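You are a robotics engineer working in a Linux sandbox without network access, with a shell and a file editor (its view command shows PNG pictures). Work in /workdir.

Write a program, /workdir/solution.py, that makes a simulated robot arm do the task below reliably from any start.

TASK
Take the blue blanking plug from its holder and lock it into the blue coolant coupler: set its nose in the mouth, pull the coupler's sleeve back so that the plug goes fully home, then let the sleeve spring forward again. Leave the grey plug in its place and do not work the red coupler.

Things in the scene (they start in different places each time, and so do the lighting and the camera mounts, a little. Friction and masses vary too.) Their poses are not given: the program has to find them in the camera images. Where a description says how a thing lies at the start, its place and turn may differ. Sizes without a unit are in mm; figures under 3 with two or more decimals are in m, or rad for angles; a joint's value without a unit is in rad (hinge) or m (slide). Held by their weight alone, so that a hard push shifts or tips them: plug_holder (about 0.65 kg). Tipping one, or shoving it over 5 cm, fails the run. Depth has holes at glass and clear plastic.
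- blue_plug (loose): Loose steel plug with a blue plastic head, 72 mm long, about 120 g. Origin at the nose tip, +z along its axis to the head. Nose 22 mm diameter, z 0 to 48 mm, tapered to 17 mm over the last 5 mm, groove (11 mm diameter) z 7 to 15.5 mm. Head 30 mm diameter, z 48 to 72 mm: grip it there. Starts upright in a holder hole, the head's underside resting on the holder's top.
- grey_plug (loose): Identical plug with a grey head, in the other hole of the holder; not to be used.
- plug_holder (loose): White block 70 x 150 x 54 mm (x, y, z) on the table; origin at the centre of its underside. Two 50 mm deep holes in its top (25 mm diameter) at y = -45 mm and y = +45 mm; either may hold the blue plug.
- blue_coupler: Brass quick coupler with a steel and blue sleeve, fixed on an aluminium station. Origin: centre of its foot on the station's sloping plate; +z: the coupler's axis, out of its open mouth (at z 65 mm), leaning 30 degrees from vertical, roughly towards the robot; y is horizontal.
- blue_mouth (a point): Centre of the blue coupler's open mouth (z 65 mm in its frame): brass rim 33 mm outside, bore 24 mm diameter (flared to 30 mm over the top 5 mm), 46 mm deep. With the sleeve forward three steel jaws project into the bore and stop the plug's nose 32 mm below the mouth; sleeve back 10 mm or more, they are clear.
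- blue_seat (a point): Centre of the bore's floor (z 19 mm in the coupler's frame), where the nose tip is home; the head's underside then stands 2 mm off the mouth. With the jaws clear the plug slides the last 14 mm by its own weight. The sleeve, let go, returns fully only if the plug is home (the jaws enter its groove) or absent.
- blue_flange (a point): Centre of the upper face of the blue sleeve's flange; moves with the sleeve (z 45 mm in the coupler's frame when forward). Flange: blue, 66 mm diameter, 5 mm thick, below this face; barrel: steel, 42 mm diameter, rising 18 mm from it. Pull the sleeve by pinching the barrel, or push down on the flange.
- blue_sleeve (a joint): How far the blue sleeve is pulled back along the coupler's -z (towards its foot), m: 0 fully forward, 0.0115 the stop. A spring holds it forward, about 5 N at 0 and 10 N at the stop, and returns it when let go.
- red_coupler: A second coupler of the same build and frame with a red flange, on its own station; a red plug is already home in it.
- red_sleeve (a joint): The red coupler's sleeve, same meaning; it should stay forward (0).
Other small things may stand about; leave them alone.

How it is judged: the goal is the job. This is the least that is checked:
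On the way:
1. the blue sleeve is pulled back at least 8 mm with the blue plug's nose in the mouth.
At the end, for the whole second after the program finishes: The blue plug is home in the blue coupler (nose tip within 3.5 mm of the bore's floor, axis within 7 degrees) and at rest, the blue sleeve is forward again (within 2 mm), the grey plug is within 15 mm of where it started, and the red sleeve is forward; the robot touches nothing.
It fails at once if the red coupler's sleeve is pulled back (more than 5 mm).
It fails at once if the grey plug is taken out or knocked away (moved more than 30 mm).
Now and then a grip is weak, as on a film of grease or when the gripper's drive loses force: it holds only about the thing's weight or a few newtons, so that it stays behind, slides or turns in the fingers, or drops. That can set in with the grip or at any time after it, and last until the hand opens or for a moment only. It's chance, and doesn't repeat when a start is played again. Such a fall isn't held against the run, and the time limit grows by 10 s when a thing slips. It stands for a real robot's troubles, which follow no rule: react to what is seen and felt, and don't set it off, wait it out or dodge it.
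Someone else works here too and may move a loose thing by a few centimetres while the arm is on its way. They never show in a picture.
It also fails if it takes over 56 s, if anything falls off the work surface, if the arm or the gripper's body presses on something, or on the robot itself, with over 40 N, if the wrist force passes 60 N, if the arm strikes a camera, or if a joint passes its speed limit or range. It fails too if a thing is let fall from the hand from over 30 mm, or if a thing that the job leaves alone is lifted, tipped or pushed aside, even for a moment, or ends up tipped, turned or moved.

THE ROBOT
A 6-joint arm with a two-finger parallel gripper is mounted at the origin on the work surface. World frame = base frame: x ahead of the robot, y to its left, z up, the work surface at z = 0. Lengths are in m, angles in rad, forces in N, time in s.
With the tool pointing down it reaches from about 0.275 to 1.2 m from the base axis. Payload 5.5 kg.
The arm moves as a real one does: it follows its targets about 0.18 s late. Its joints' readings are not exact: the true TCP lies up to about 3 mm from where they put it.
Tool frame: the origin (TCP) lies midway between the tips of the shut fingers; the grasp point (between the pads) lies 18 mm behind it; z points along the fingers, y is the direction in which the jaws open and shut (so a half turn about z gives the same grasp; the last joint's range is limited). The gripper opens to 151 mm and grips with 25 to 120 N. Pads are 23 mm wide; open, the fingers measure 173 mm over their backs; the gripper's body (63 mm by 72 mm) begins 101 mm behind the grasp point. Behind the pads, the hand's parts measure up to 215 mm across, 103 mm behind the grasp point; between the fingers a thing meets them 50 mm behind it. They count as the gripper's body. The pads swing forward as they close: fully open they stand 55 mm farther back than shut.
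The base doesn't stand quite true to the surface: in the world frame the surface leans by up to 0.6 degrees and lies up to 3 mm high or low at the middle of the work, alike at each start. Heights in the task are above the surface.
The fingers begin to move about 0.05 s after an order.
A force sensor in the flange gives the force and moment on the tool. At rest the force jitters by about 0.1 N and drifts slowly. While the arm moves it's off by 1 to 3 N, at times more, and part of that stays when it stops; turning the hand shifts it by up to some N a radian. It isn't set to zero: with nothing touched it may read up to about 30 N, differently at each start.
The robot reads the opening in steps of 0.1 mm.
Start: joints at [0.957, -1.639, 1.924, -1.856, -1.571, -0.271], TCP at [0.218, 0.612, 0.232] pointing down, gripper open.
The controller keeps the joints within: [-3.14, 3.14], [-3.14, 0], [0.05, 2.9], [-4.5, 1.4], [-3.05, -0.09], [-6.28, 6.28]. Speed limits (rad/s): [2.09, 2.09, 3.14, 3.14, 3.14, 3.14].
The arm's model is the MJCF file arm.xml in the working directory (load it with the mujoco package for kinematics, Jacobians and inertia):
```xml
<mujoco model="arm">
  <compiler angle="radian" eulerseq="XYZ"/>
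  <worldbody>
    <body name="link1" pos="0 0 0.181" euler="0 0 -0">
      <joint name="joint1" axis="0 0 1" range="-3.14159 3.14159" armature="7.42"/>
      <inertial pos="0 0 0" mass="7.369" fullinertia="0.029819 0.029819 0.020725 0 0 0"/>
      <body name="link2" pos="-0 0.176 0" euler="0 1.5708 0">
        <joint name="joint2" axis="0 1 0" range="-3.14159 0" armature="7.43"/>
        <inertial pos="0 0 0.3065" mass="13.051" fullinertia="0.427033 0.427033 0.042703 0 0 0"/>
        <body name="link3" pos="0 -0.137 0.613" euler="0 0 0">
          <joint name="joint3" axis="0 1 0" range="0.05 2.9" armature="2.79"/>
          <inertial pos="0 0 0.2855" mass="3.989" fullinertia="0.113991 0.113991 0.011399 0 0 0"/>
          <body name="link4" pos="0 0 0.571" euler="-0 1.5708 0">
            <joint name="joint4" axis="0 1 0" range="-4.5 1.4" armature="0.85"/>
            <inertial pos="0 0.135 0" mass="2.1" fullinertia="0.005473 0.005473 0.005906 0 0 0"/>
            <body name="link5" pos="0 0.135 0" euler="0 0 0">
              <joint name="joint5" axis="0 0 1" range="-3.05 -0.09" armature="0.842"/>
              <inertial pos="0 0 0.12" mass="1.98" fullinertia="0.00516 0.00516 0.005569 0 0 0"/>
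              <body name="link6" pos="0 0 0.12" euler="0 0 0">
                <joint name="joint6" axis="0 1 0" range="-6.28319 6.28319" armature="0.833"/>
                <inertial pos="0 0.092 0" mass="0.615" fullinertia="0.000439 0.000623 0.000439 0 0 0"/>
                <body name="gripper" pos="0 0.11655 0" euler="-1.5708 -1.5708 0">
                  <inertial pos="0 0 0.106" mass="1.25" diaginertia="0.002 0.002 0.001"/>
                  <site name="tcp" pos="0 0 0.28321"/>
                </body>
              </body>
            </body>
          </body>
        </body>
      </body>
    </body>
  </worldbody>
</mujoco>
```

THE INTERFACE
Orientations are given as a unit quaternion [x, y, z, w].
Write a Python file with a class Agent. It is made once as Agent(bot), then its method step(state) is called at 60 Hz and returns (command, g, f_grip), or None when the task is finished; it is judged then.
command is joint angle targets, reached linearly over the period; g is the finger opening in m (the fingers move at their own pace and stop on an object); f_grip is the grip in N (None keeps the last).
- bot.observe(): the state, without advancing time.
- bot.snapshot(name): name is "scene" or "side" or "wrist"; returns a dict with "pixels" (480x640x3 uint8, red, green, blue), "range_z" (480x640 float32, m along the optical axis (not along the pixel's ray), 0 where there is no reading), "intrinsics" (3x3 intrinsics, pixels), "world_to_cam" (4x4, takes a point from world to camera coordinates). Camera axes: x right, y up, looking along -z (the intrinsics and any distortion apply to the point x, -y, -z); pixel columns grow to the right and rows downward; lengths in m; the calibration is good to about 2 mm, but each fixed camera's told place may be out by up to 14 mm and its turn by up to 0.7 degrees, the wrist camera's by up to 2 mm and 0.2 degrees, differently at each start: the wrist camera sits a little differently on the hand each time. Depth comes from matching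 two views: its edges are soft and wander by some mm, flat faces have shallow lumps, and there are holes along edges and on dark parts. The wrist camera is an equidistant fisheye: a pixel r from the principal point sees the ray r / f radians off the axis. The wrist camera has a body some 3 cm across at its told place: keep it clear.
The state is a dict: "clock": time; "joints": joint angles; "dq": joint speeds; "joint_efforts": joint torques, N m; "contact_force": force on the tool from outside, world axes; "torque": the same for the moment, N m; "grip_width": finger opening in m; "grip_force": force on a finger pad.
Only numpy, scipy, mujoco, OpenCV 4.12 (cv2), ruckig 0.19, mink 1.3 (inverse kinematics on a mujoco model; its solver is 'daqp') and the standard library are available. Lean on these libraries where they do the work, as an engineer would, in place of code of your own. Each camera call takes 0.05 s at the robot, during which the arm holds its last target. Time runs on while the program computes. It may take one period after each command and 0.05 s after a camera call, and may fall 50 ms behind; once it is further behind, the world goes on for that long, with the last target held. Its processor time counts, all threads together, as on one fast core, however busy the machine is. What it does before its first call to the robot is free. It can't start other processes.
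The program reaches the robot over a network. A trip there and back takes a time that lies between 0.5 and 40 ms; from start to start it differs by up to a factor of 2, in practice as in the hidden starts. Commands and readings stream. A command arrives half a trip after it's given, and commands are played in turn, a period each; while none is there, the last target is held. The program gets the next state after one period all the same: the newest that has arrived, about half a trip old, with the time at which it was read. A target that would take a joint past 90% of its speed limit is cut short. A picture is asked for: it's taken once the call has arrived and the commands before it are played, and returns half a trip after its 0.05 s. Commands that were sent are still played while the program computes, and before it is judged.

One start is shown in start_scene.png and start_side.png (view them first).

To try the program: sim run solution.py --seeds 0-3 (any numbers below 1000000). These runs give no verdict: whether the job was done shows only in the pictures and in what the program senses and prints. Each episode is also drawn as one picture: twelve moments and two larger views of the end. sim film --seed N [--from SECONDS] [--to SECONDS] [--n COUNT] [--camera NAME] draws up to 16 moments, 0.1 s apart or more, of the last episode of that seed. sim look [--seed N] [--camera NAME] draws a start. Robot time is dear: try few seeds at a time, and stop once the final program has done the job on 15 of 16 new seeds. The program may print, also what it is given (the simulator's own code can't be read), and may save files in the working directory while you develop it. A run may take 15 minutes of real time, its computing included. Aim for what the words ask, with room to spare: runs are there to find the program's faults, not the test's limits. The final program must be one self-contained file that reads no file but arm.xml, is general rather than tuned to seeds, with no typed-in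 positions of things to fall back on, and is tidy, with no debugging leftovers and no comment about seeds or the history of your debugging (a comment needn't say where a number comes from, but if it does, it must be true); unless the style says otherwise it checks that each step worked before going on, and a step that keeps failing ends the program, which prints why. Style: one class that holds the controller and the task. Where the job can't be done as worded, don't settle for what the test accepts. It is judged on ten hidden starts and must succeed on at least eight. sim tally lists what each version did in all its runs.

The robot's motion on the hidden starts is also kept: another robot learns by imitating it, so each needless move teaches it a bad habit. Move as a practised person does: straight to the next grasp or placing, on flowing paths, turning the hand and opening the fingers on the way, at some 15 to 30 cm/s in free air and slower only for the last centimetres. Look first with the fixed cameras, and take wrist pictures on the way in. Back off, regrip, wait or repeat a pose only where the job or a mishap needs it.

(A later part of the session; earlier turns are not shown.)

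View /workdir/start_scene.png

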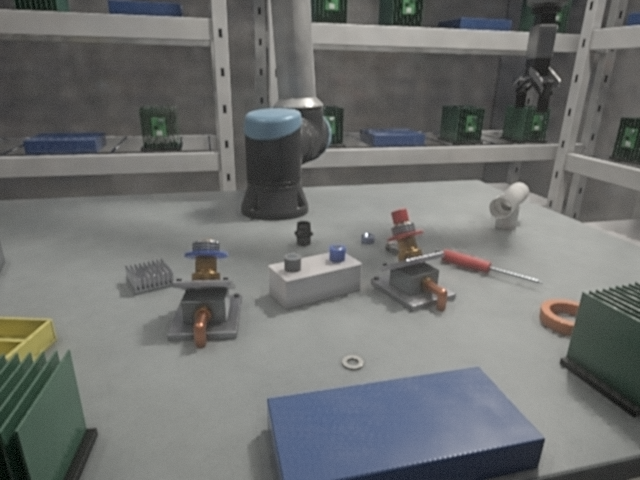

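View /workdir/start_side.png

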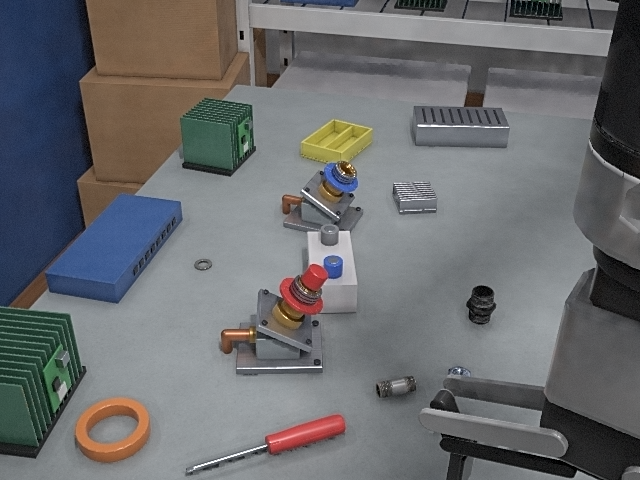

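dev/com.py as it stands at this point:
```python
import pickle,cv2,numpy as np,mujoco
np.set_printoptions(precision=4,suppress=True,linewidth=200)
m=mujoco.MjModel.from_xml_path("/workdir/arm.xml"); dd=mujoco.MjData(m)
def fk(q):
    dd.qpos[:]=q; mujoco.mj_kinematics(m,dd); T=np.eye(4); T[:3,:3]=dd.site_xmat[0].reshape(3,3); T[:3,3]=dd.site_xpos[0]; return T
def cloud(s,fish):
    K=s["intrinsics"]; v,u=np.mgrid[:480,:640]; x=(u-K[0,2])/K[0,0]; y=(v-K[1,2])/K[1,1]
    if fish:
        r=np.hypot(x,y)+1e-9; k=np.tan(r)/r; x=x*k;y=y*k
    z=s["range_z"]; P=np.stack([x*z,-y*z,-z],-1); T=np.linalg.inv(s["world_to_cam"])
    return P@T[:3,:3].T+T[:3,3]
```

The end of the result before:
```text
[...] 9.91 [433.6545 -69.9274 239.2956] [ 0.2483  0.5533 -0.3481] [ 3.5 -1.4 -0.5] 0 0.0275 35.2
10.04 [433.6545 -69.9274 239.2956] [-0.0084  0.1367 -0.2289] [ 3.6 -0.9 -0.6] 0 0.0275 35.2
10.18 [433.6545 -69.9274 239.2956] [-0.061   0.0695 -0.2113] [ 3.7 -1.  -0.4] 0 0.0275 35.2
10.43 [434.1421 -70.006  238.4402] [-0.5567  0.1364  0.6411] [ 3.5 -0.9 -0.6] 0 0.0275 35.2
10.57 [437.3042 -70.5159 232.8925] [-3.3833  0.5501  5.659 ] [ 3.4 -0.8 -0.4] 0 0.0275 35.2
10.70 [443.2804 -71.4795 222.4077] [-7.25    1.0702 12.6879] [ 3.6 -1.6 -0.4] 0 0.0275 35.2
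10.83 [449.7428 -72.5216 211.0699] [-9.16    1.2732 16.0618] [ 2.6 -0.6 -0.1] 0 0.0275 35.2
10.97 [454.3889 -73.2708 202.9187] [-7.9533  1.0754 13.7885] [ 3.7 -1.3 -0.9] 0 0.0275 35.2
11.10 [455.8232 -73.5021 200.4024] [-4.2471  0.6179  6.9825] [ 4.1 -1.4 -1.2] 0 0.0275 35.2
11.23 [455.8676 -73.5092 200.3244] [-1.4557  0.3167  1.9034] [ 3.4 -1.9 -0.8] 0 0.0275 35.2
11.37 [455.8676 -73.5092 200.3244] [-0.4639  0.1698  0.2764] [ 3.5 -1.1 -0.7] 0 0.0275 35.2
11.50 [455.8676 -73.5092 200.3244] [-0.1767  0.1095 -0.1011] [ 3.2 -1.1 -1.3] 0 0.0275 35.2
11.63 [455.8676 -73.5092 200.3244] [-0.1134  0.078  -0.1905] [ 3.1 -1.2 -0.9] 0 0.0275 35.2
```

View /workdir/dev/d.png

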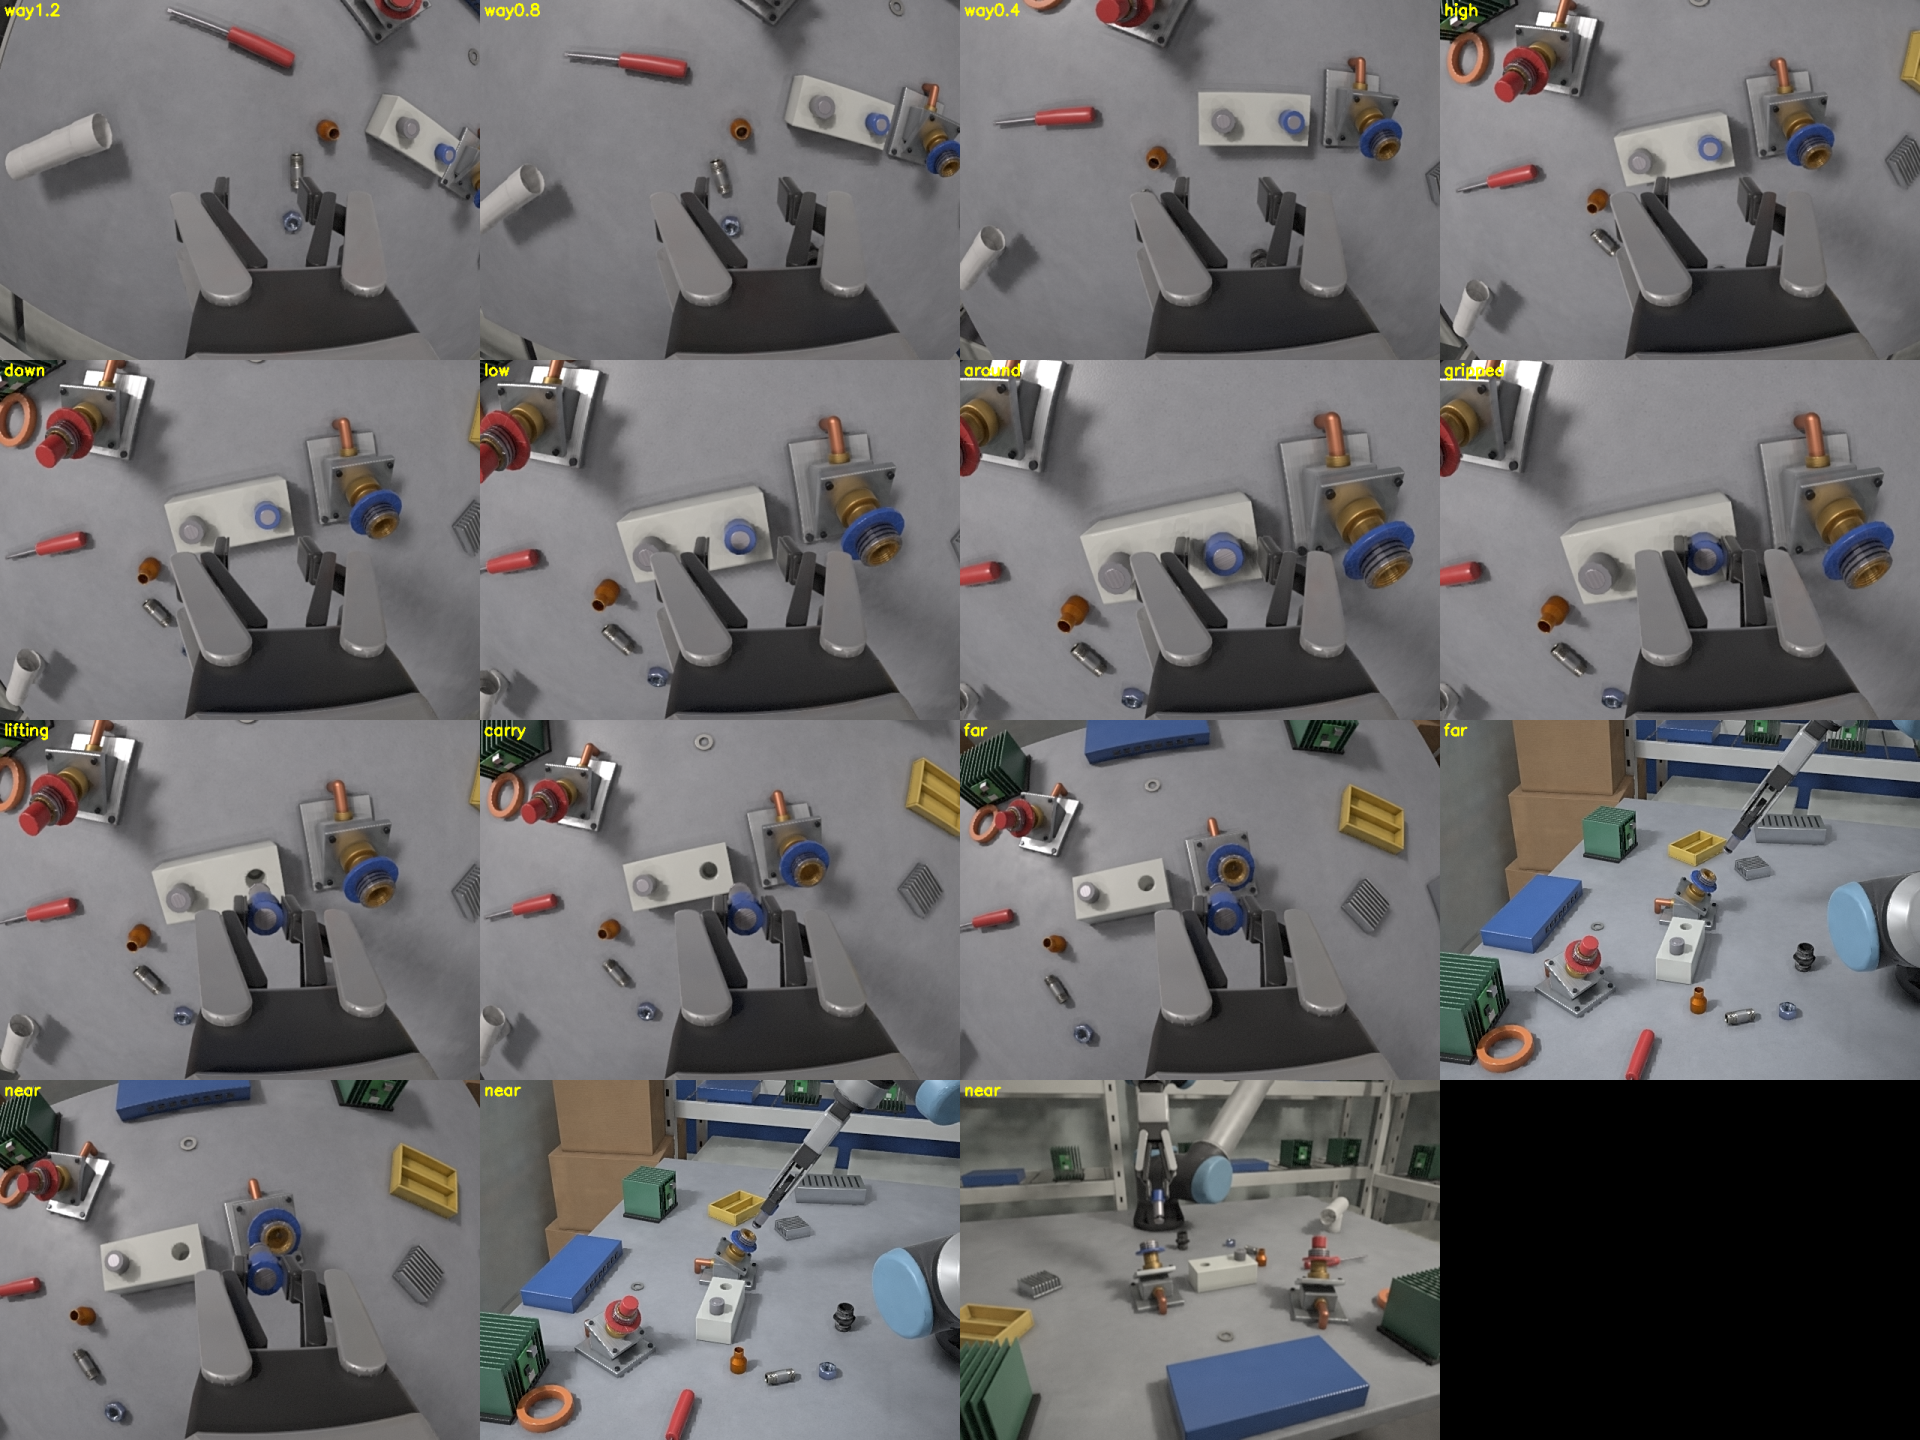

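```bash
cd /workdir/dev; cat > v4.py <<'E'
from com import *
rows=[]
for f,tags in (("e3",("low","lifting","far","near")),("e4",("low","carry","far","near"))):
    log,pics=pickle.load(open(f"data/{f}.pkl","rb")); r=[];r2=[]
    for tag,n,p,st,af in pics:
        if n=="wrist" and tag in tags:
            sl=np.s_[140:300,270:430]
            im=p["pixels"][sl][:,:,::-1]; z=p["range_z"][sl]; v=cv2.applyColorMap(np.clip((z-.2)/.2*255,0,255).astype(np.uint8),cv2.COLORMAP_TURBO); v[z==0]=0
            r.append(cv2.resize(im,None,fx=3,fy=3,interpolation=cv2.INTER_CUBIC)); r2.append(cv2.resize(v,None,fx=3,fy=3,interpolation=0))
    rows+=[np.hstack(r),np.hstack(r2)]
cv2.imwrite("d.png",np.vstack(rows))
E
python v4.py
```

View /workdir/dev/d.png

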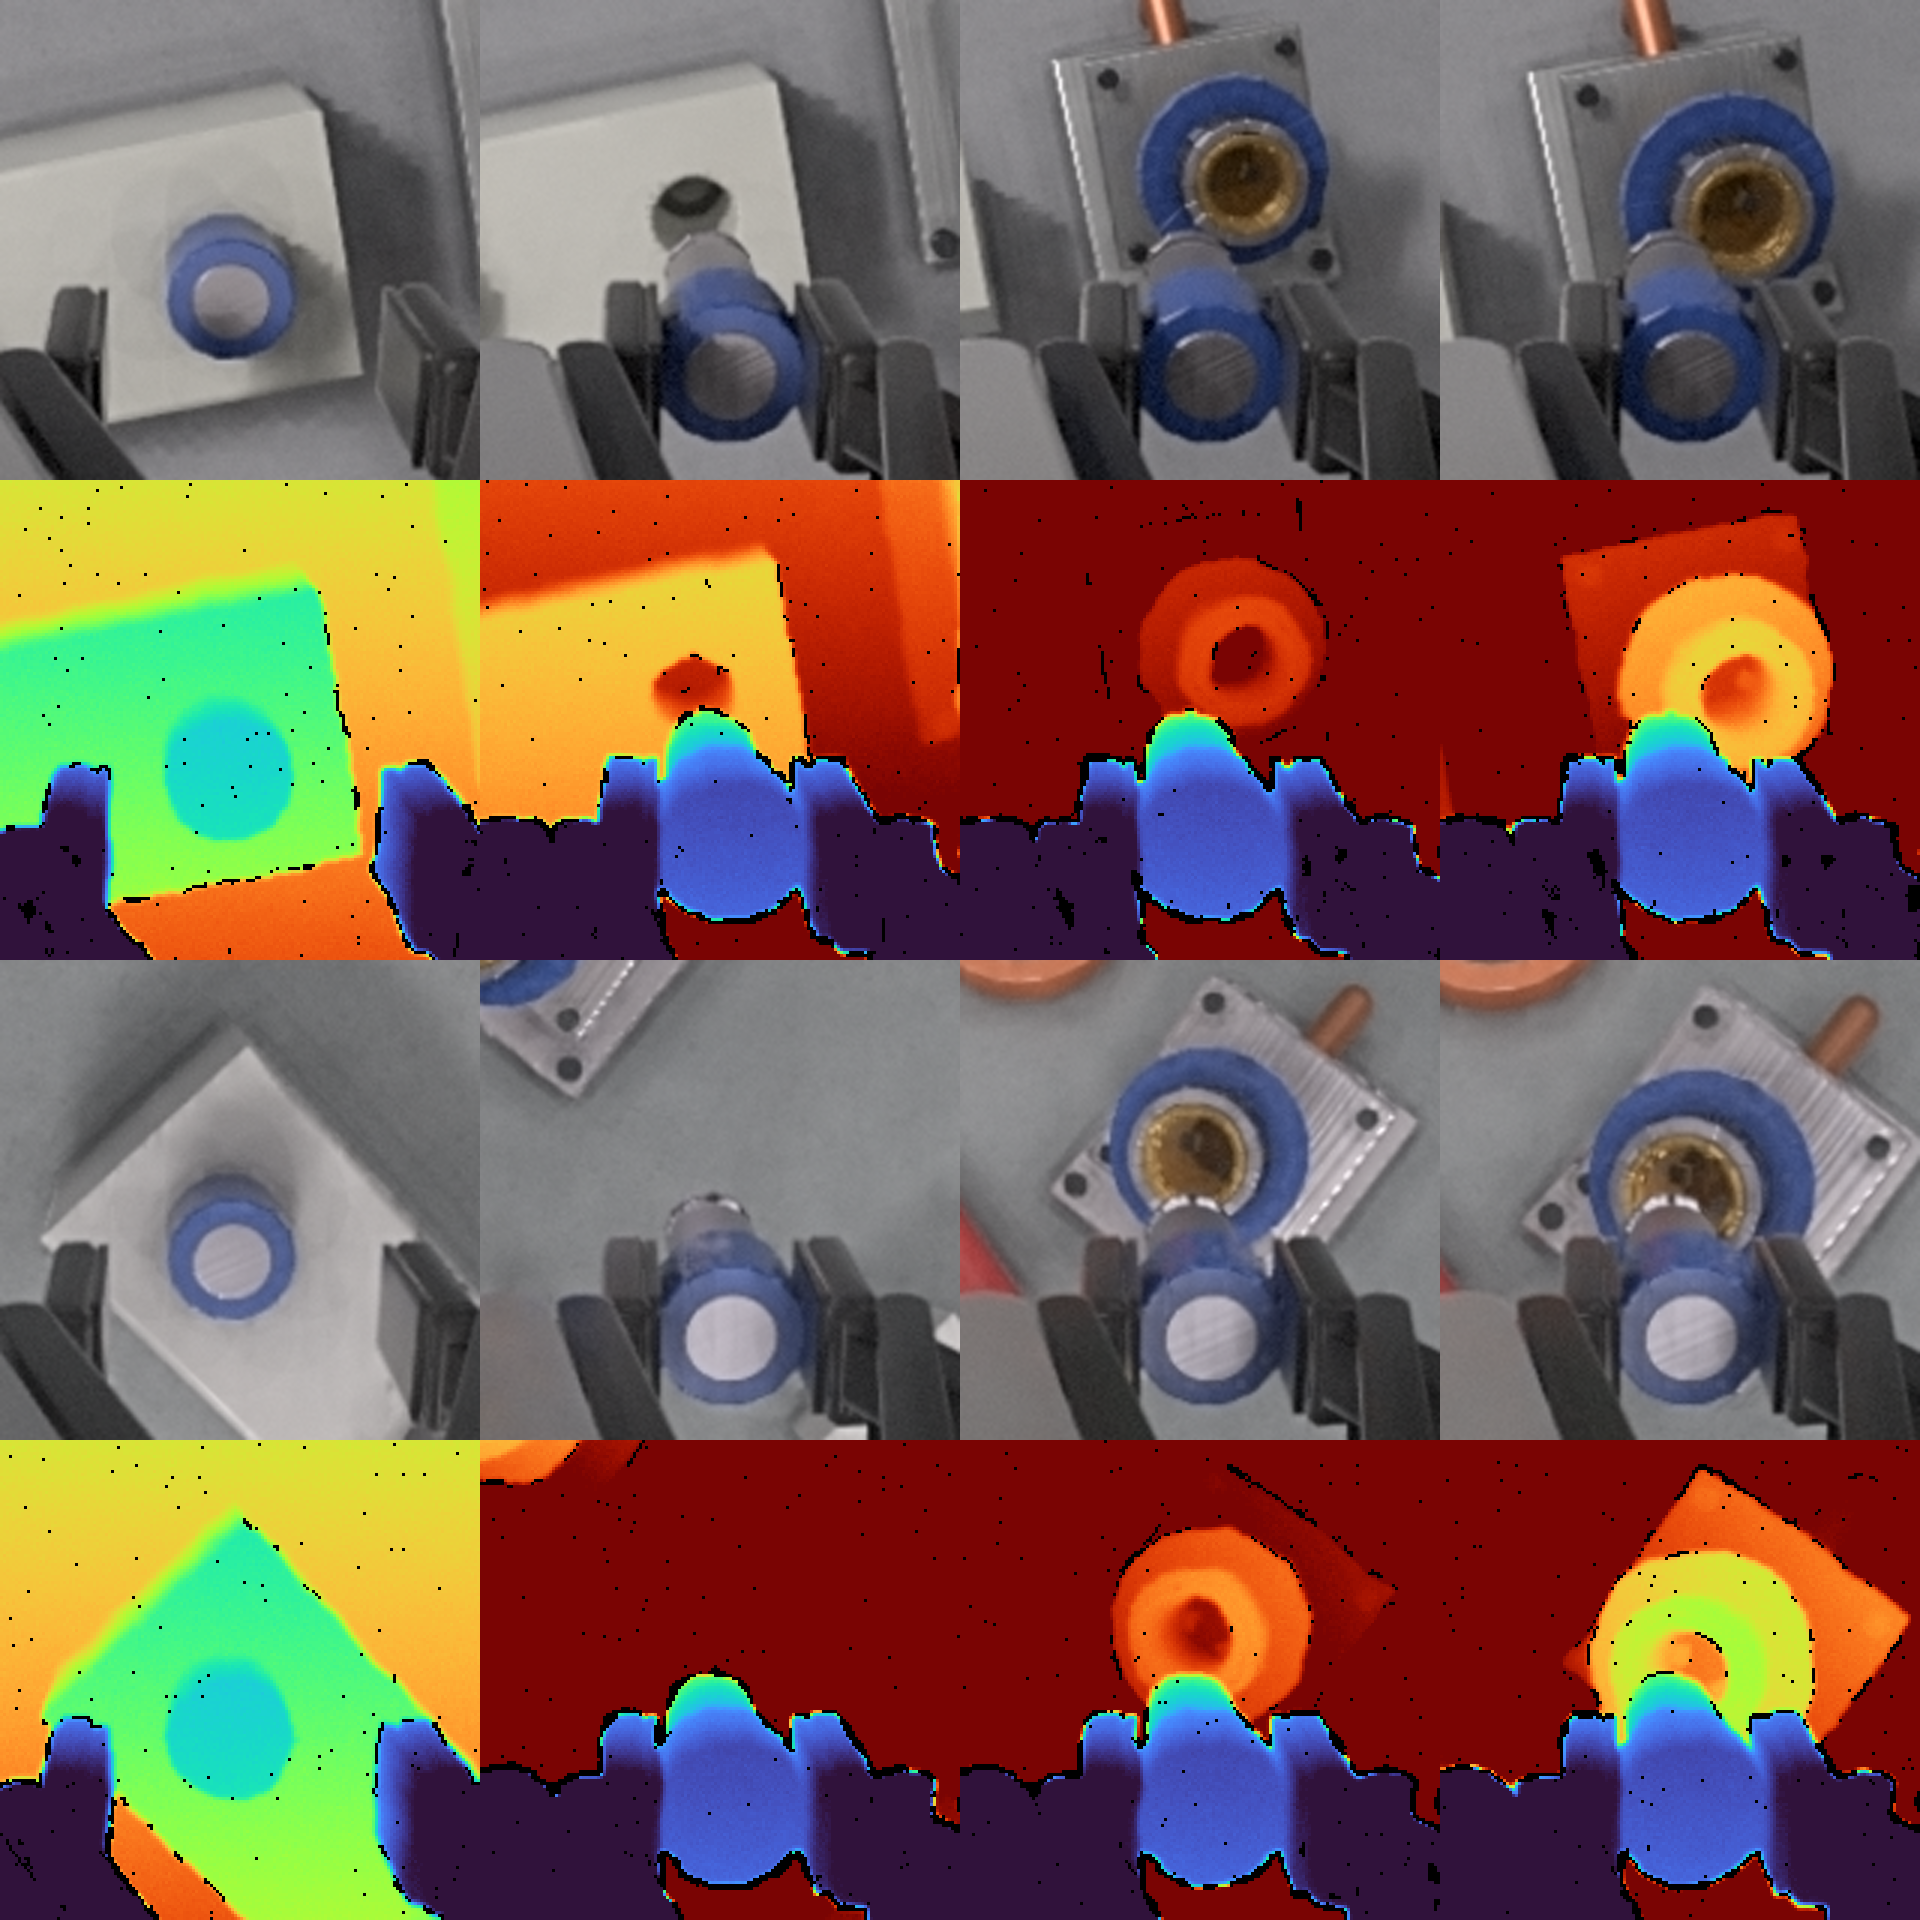

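```bash
cd /workdir/dev; cat > v5.py <<'E'
from com import *
from scipy.optimize import least_squares
import time
PLUG=np.array([[-15,15,-12,12],[-11,11,-58,-12]])*1e-3
COUP=np.array([[12,33,-25,-20],[12.5,21,-25,-2],[14,16.5,-5,0],[-60,60,-75,-65]])*1e-3
def rz(p,c,a):
    d=p-c; z=d@a; return np.sqrt(np.maximum((d*d).sum(1)-z*z,0)),z
def sdf(p,c,a,B):
    r,z=rz(p,c,a); dr=np.maximum(B[:,0:1]-r,r-B[:,1:2]); dz=np.maximum(B[:,2:3]-z,z-B[:,3:4])
    return (np.hypot(np.maximum(dr,0),np.maximum(dz,0))+np.minimum(np.maximum(dr,dz),0)).min(0)
def fit(P,c,a,B,gates,prior=0.):
    a0=a
    for g in gates:
        p=P[abs(sdf(P,c,a,B))<g]; p=p[::len(p)//700+1]
        u=np.cross(a,[.1,1,0]);u/=np.linalg.norm(u);v=np.cross(a,u)
        def un(x):
            b=a+u*x[3]*.03+v*x[4]*.03; return c+x[:3]*1e-3,b/np.linalg.norm(b)
        r=least_squares(lambda x:np.r_[sdf(p,*un(x),B)*1e3,(un(x)[1]-a0)*prior],np.zeros(5),loss="cauchy",f_scale=g*1e3/4,max_nfev=10,xtol=1e-2,ftol=1e-3); c,a=un(r.x)
    return c,a,p
def proj(s,P):
    q=P@s["world_to_cam"][:3,:3].T+s["world_to_cam"][:3,3]; q=q*[1,-1,-1]; r=np.hypot(q[:,0],q[:,1]); th=np.arctan2(r,q[:,2]); K=s["intrinsics"]
    return q[:,:2]/r[:,None]*th[:,None]*K[0,0]+K[:2,2]
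def draw(s,c,a,rings):
    u=np.cross(a,[.1,1,0]);u/=np.linalg.norm(u);v=np.cross(a,u); t=np.linspace(0,6.28,40)[:,None]
    m=proj(s,c[None])[0]; im=cv2.warpAffine(s["pixels"][:,:,::-1].copy(),np.array([[3,0,160-3*m[0]],[0,3,160-3*m[1]]]),(320,320),flags=cv2.INTER_CUBIC)
    for r,z in rings:
        for x in proj(s,c+1e-3*(a*z+r*(u*np.cos(t)+v*np.sin(t)))): cv2.circle(im,tuple(np.round((x-m)*3+160).astype(int)),1,(0,255,0),-1)
    return im
def scat(P,c,a):
    im=np.zeros((320,320,3),np.uint8); r,z=rz(P,c,a); x=(r*3500).astype(int); y=(60-z*3500).astype(int); k=(x<320)&(y>=0)&(y<320); im[y[k],x[k]]=255; return im
if __name__=="__main__":
  rows=[]
  for f,plug,fl,az in (("e3",[.523,.0175,.067],[.5077,-.09,.109],-.0),("e4",[.502,.047,.064],[.6,.27,.1],0.)):
    log,pics=pickle.load(open(f"data/{f}.pkl","rb")); r1=[];r2=[];r3=[]
    X=np.linalg.inv(fk(pics[4][3]["joints"]))@np.linalg.inv(pics[4][2]["world_to_cam"])
    for tag,n,s,st,af in pics:
        if n!="wrist": continue
        T=np.linalg.inv(s["world_to_cam"])@np.linalg.inv(X)
        z=s["range_z"]; k=np.ones((3,3),np.uint8); ok=(z>0)&(cv2.dilate(z,k)-cv2.erode(np.where(z>0,z,9),k)<.012)
        P=cloud(s,True); hsv=cv2.cvtColor(s["pixels"],cv2.COLOR_RGB2HSV); blue=(hsv[...,0]>103)&(hsv[...,0]<125)&(hsv[...,1]>70)&ok
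        Pb=P[blue]; P=P[ok]
        if tag in("way0.8","way0.4","high","down","low","around"):
            c=np.array(plug); Q=P[(np.linalg.norm(P-c,axis=1)<.03)&(P[:,2]>c[2]-.008)]
            c,a,p=fit(Q,c,np.array([0,0,1.]),PLUG,(.006,.003),300); print(f,tag,"plug",c*1e3,a)
            if tag in("way0.4","down","low"): r1.append(draw(s,c,a,[(15,12),(15,-12)]))
        if tag in("lifting","carry","far","near"):
            Q=(P-T[:3,3])@T[:3,:3]; Q=Q[(abs(Q[:,1])<.012)&(np.linalg.norm(Q,axis=1)<.07)]
            c,a,p=fit(Q,np.array([0,0,-.008]),np.array([0,0,-1.]),PLUG,(.006,.003)); print(f,tag,"hand",c*1e3,a,"nose",(c-a*.06)*1e3)
            if tag in("lifting","far"): r1.append(draw(s,T[:3,:3]@c+T[:3,3],T[:3,:3]@a,[(15,12),(11,-55)]))
            if tag=="far": r1.append(scat(Q,c,a))
        b=Pb[np.linalg.norm(Pb-fl,axis=1)<.05]
        if len(b)>200 and tag!="gripped":
            t0=time.time()
            a=np.array([-.5,0,.866]); c=b.mean(0)+a*.02; Q=P[np.linalg.norm(P-c+a*.04,axis=1)<.06]
            c,a,p=fit(Q,c,a,COUP,(.012,.006,.003)); print(f,tag,"      coupler",c*1e3,np.degrees([np.arccos(a[2]),np.arctan2(-a[1],-a[0])]),len(b),"%.3f"%(time.time()-t0))
            r2.append(draw(s,c,a,[(33,-20),(16.5,0),(21,-2)])); r3.append(scat(Q,c,a))
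    for r in (r1,r2[-6:],r3[-6:]): rows.append(np.hstack(r+[r[0]*0]*(6-len(r))))
  cv2.imwrite("d.png",np.vstack(rows))
E
python v5.py
```

View /workdir/dev/d.png

```text
e3 way0.8 plug [522.31    18.2227  68.5237] [0.0001 0.0008 1.    ]
e3 way0.8       coupler [503.5268 -96.7273 119.8608] [29.7306  2.3546] 756 0.028
e3 way0.4 plug [521.08    17.7621  67.9144] [-0.0013 -0.0008  1.    ]
e3 way0.4       coupler [506.2887 -99.4513 121.089 ] [29.6324  2.386 ] 1102 0.020
e3 high plug [521.4883  15.7951  67.7025] [-0.0001 -0.0002  1.    ]
e3 high       coupler [ 507.9992 -103.5728  121.9717] [30.1759  2.1678] 1361 0.019
e3 down plug [521.1777  18.3018  67.2083] [-0.0012  0.0001  1.    ]
e3 down       coupler [ 508.5079 -104.5643  121.7906] [30.5893  2.8002] 1516 0.024
e3 low plug [521.2021  17.8879  67.0324] [-0.0007  0.0003  1.    ]
e3 low       coupler [ 507.4708 -101.6695  121.153 ] [30.0696  1.873 ] 2189 0.021
e3 around plug [521.3267  17.5377  66.8585] [-0.0006  0.0001  1.    ]
e3 around       coupler [ 507.2686 -101.3325  120.71  ] [30.0322  2.5716] 2743 0.021
e3 lifting hand [-1.923  0.854 -7.682] [-0.0063 -0.0135 -0.9999] nose [-1.5444  1.6665 52.3113]
e3 lifting       coupler [ 506.9347 -101.0862  121.0685] [29.9484  2.3608] 1705 0.022
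e3 carry hand [-1.8405  0.7559 -7.7634] [-0.0064 -0.014  -0.9999] nose [-1.4575  1.5942 52.2295]
e3 carry       coupler [ 507.1052 -103.3795  121.9076] [29.8964  1.9232] 1425 0.019
e3 far hand [-1.8831  0.5695 -7.6867] [-0.0037 -0.0099 -0.9999] nose [-1.6597  1.1661 52.3099]
e3 far       coupler [ 497.9514 -106.9183  117.7888] [30.2693  2.7378] 1045 0.021
e3 near hand [-1.9041  0.5658 -7.7064] [-0.0033 -0.0104 -0.9999] nose [-1.704   1.1922 52.29  ]
e3 near       coupler [ 498.1701 -106.5438  117.3989] [30.5139  2.9918] 1250 0.024
e4 way1.2       coupler [589.5188 263.1899 116.0281] [ 30.458 -14.665] 1387 0.021
e4 way0.8 plug [501.5507  46.3673  65.7364] [-0.0006 -0.0002  1.    ]
e4 way0.8       coupler [589.8529 261.912  115.9697] [ 30.1726 -14.8887] 1531 0.022
e4 way0.4 plug [501.4192  45.6937  65.145 ] [-0.0002 -0.0011  1.    ]
e4 way0.4       coupler [588.5496 255.45   115.2897] [ 30.1629 -15.9051] 809 0.027
e4 high plug [500.4524  43.9528  64.6894] [-0.0007  0.      1.    ]
e4 high       coupler [591.9024 253.2395 117.7548] [ 30.1695 -13.4926] 1200 0.025
e4 down plug [500.0679  45.3646  64.3183] [-0.0001  0.0005  1.    ]
e4 down       coupler [585.2896 252.7517 113.7332] [ 29.9167 -13.3867] 1133 0.025
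e4 low plug [500.4269  45.3889  64.2819] [-0.0006 -0.0008  1.    ]
e4 low       coupler [569.3636 251.398  105.0267] [ 30.4943 -12.9012] 954 0.026
e4 around plug [500.2667  45.8581  64.1537] [-0.002   0.0011  1.    ]
e4 around       coupler [562.9278 245.8837 101.7989] [ 29.3841 -14.4934] 727 0.024
e4 lifting hand [-2.099   0.7856 -7.8807] [-0.0102 -0.0109 -0.9999] nose [-1.4872  1.4407 52.1126]
e4 lifting       coupler [578.6431 250.4738 117.0006] [33.743   6.1829] 1136 0.027
e4 carry hand [-1.8232  0.9592 -7.8495] [-0.0041 -0.0043 -1.    ] nose [-1.5782  1.2157 52.1495]
e4 carry       coupler [594.2583 256.0161 118.9522] [ 29.8626 -14.5107] 1480 0.022
e4 far hand [-2.077   0.7929 -7.8723] [-0.0031  0.0001 -1.    ] nose [-1.889   0.784  52.1274]
e4 far       coupler [589.8936 262.1247 116.1137] [ 29.8822 -14.9869] 1239 0.021
e4 near hand [-2.1654  0.7165 -7.8676] [-0.004  -0.0067 -1.    ] nose [-1.923   1.1188 52.1306]
e4 near       coupler [589.704  262.0007 115.8459] [ 30.5623 -15.0424] 1357 0.023
```

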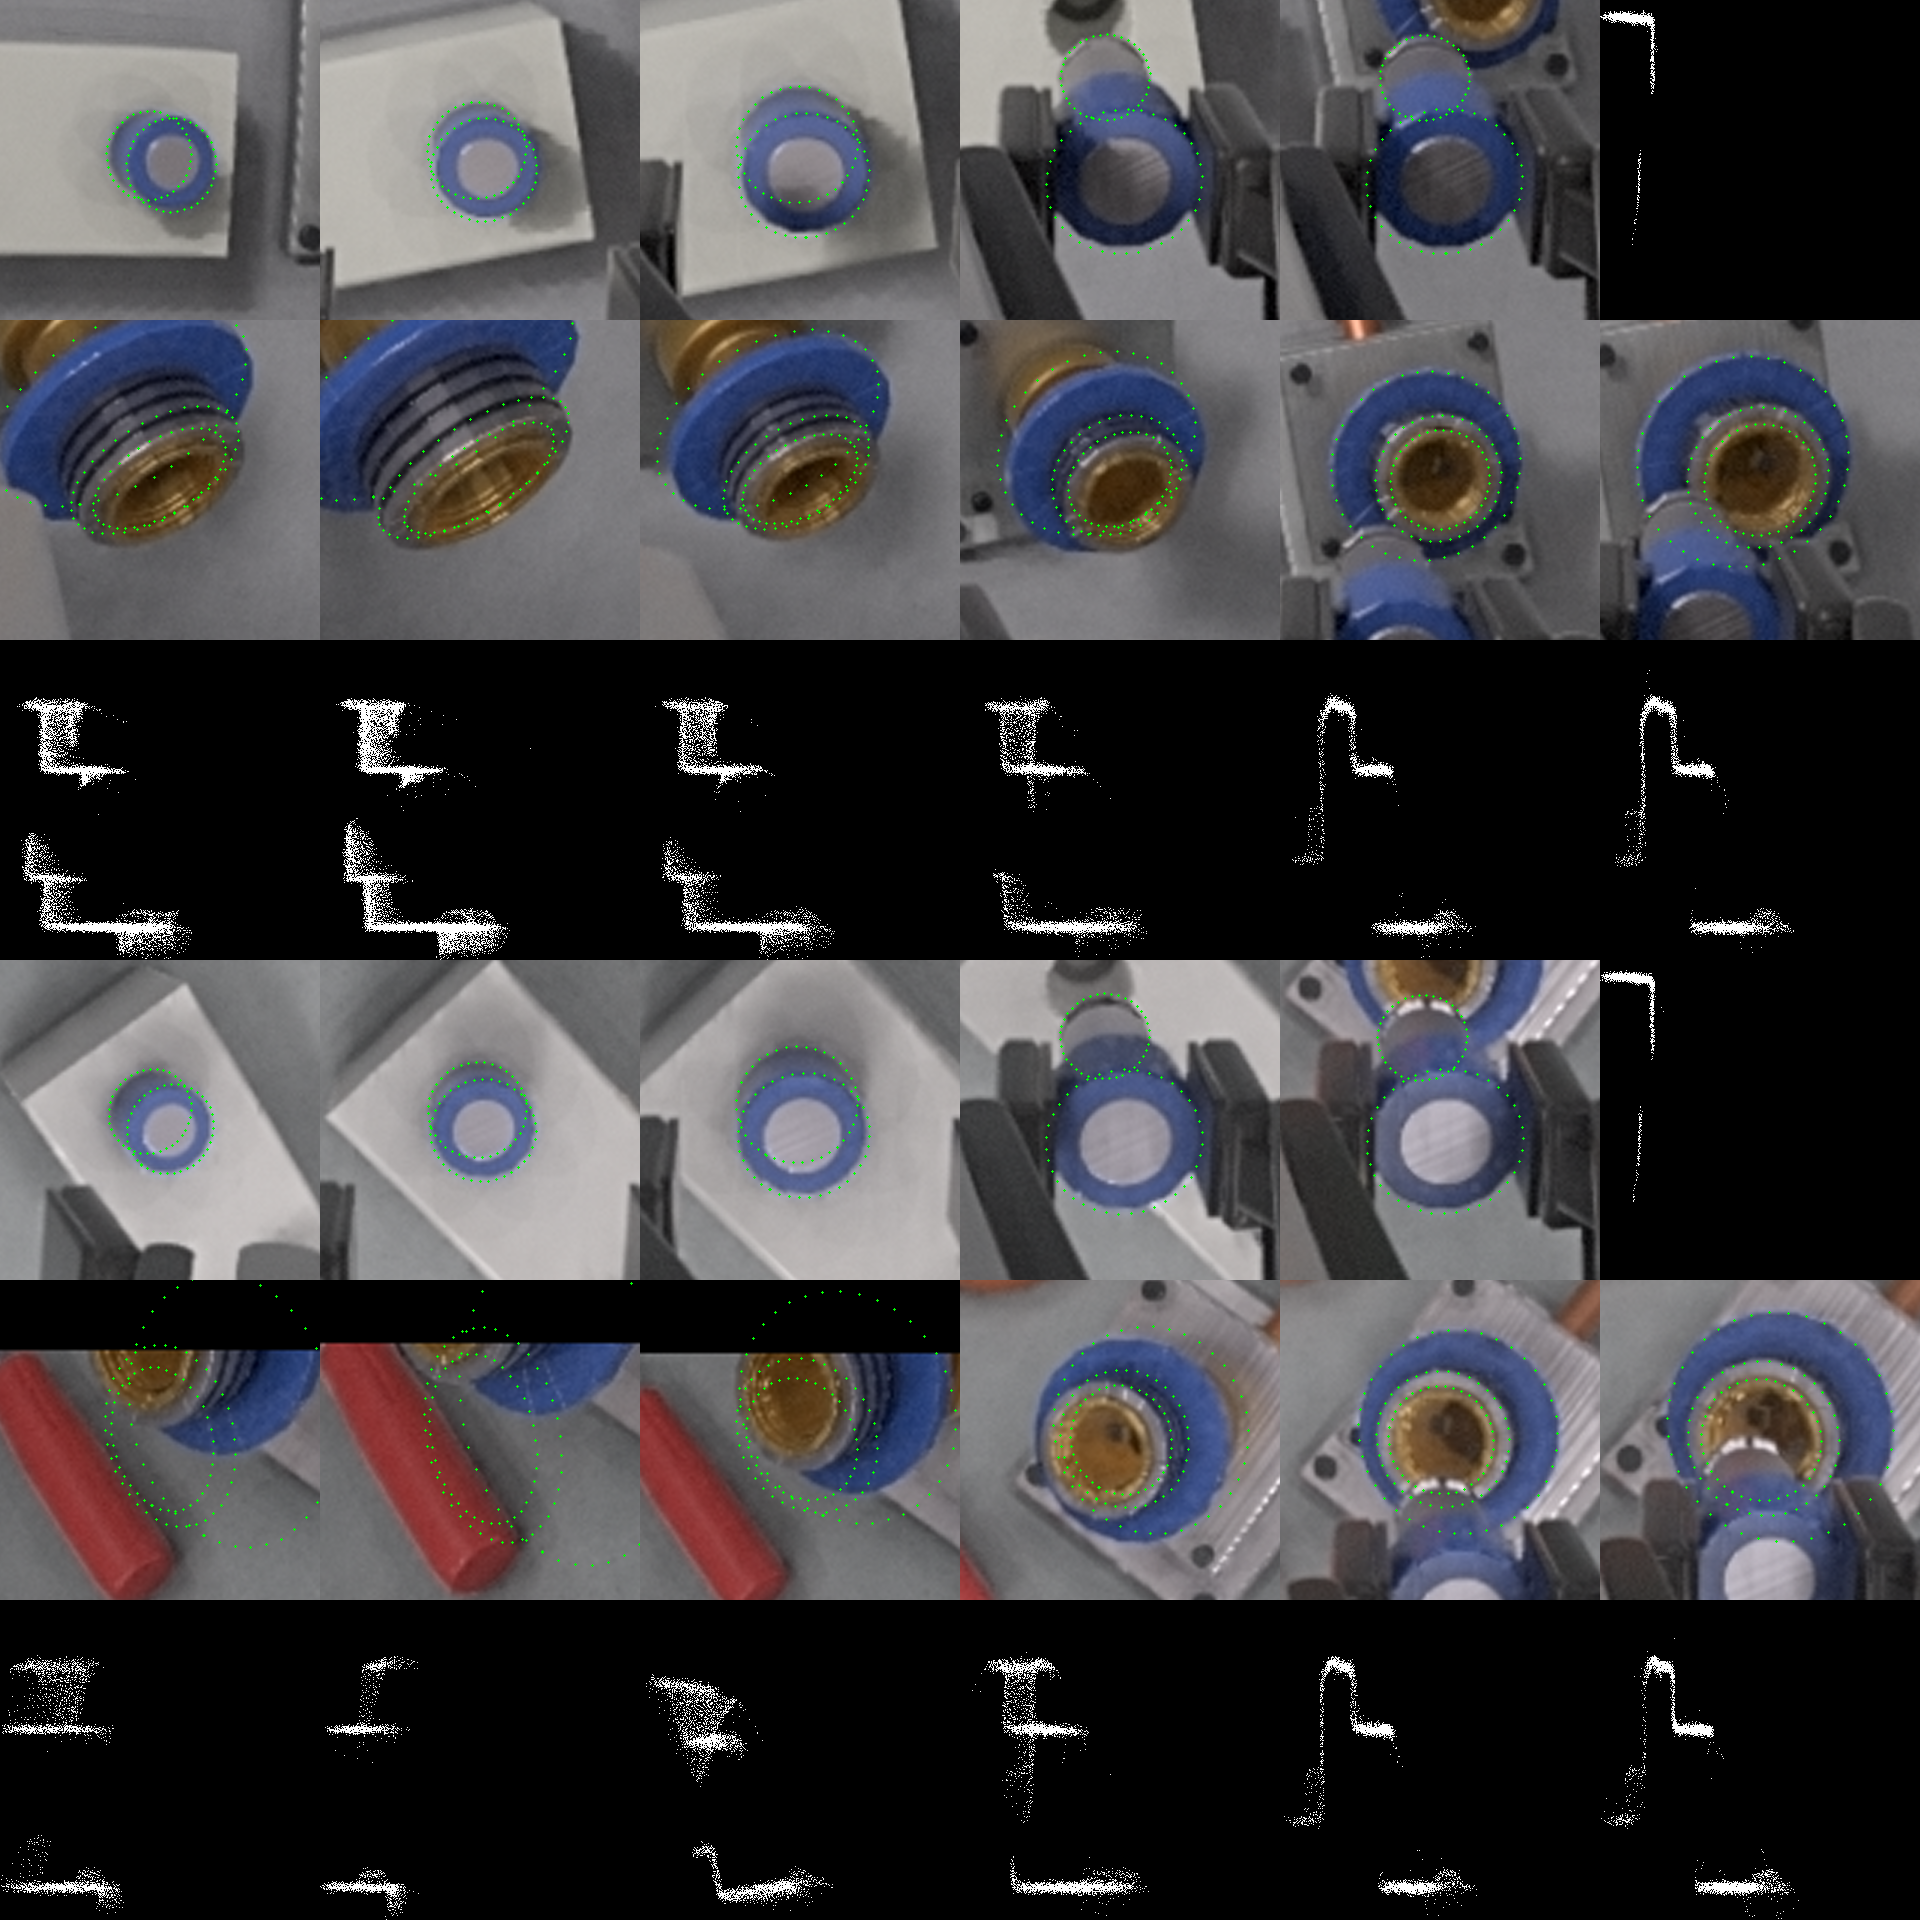

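```bash
cd /workdir/dev; cat > v6.py <<'E'
from com import *
def blue(px):
    f=px.astype(np.float32)+6; f/=np.median(f[::8,::8].reshape(-1,3)/f[::8,::8].reshape(-1,3).mean(1,keepdims=True),0)
    return (f[...,2]-np.maximum(f[...,0],f[...,1]))/f[...,2]
ims=[]
for i,c in [(8,"side"),(8,"scene"),(11,"side"),(4,"side"),(4,"scene"),(2,"scene"),(10,"side"),(10,"scene"),(12,"side"),(7,"side"),(7,"scene"),(1,"wrist")]:
    px=pickle.load(open(f"data/s{i}.pkl","rb"))[c]["pixels"]; b=blue(px); im=px[:,:,::-1].copy()
    im[b>.12]=(0,255,255); im[b>.17]=(0,128,255); im[b>.25]=(0,0,255); ims.append(im[80:440,80:560] if c!="wrist" else im[120:,160:])
cv2.imwrite("d.png",np.vstack([np.hstack(ims[i:i+4]) for i in range(0,12,4)]))
E
python v6.py
```

View /workdir/dev/d.png

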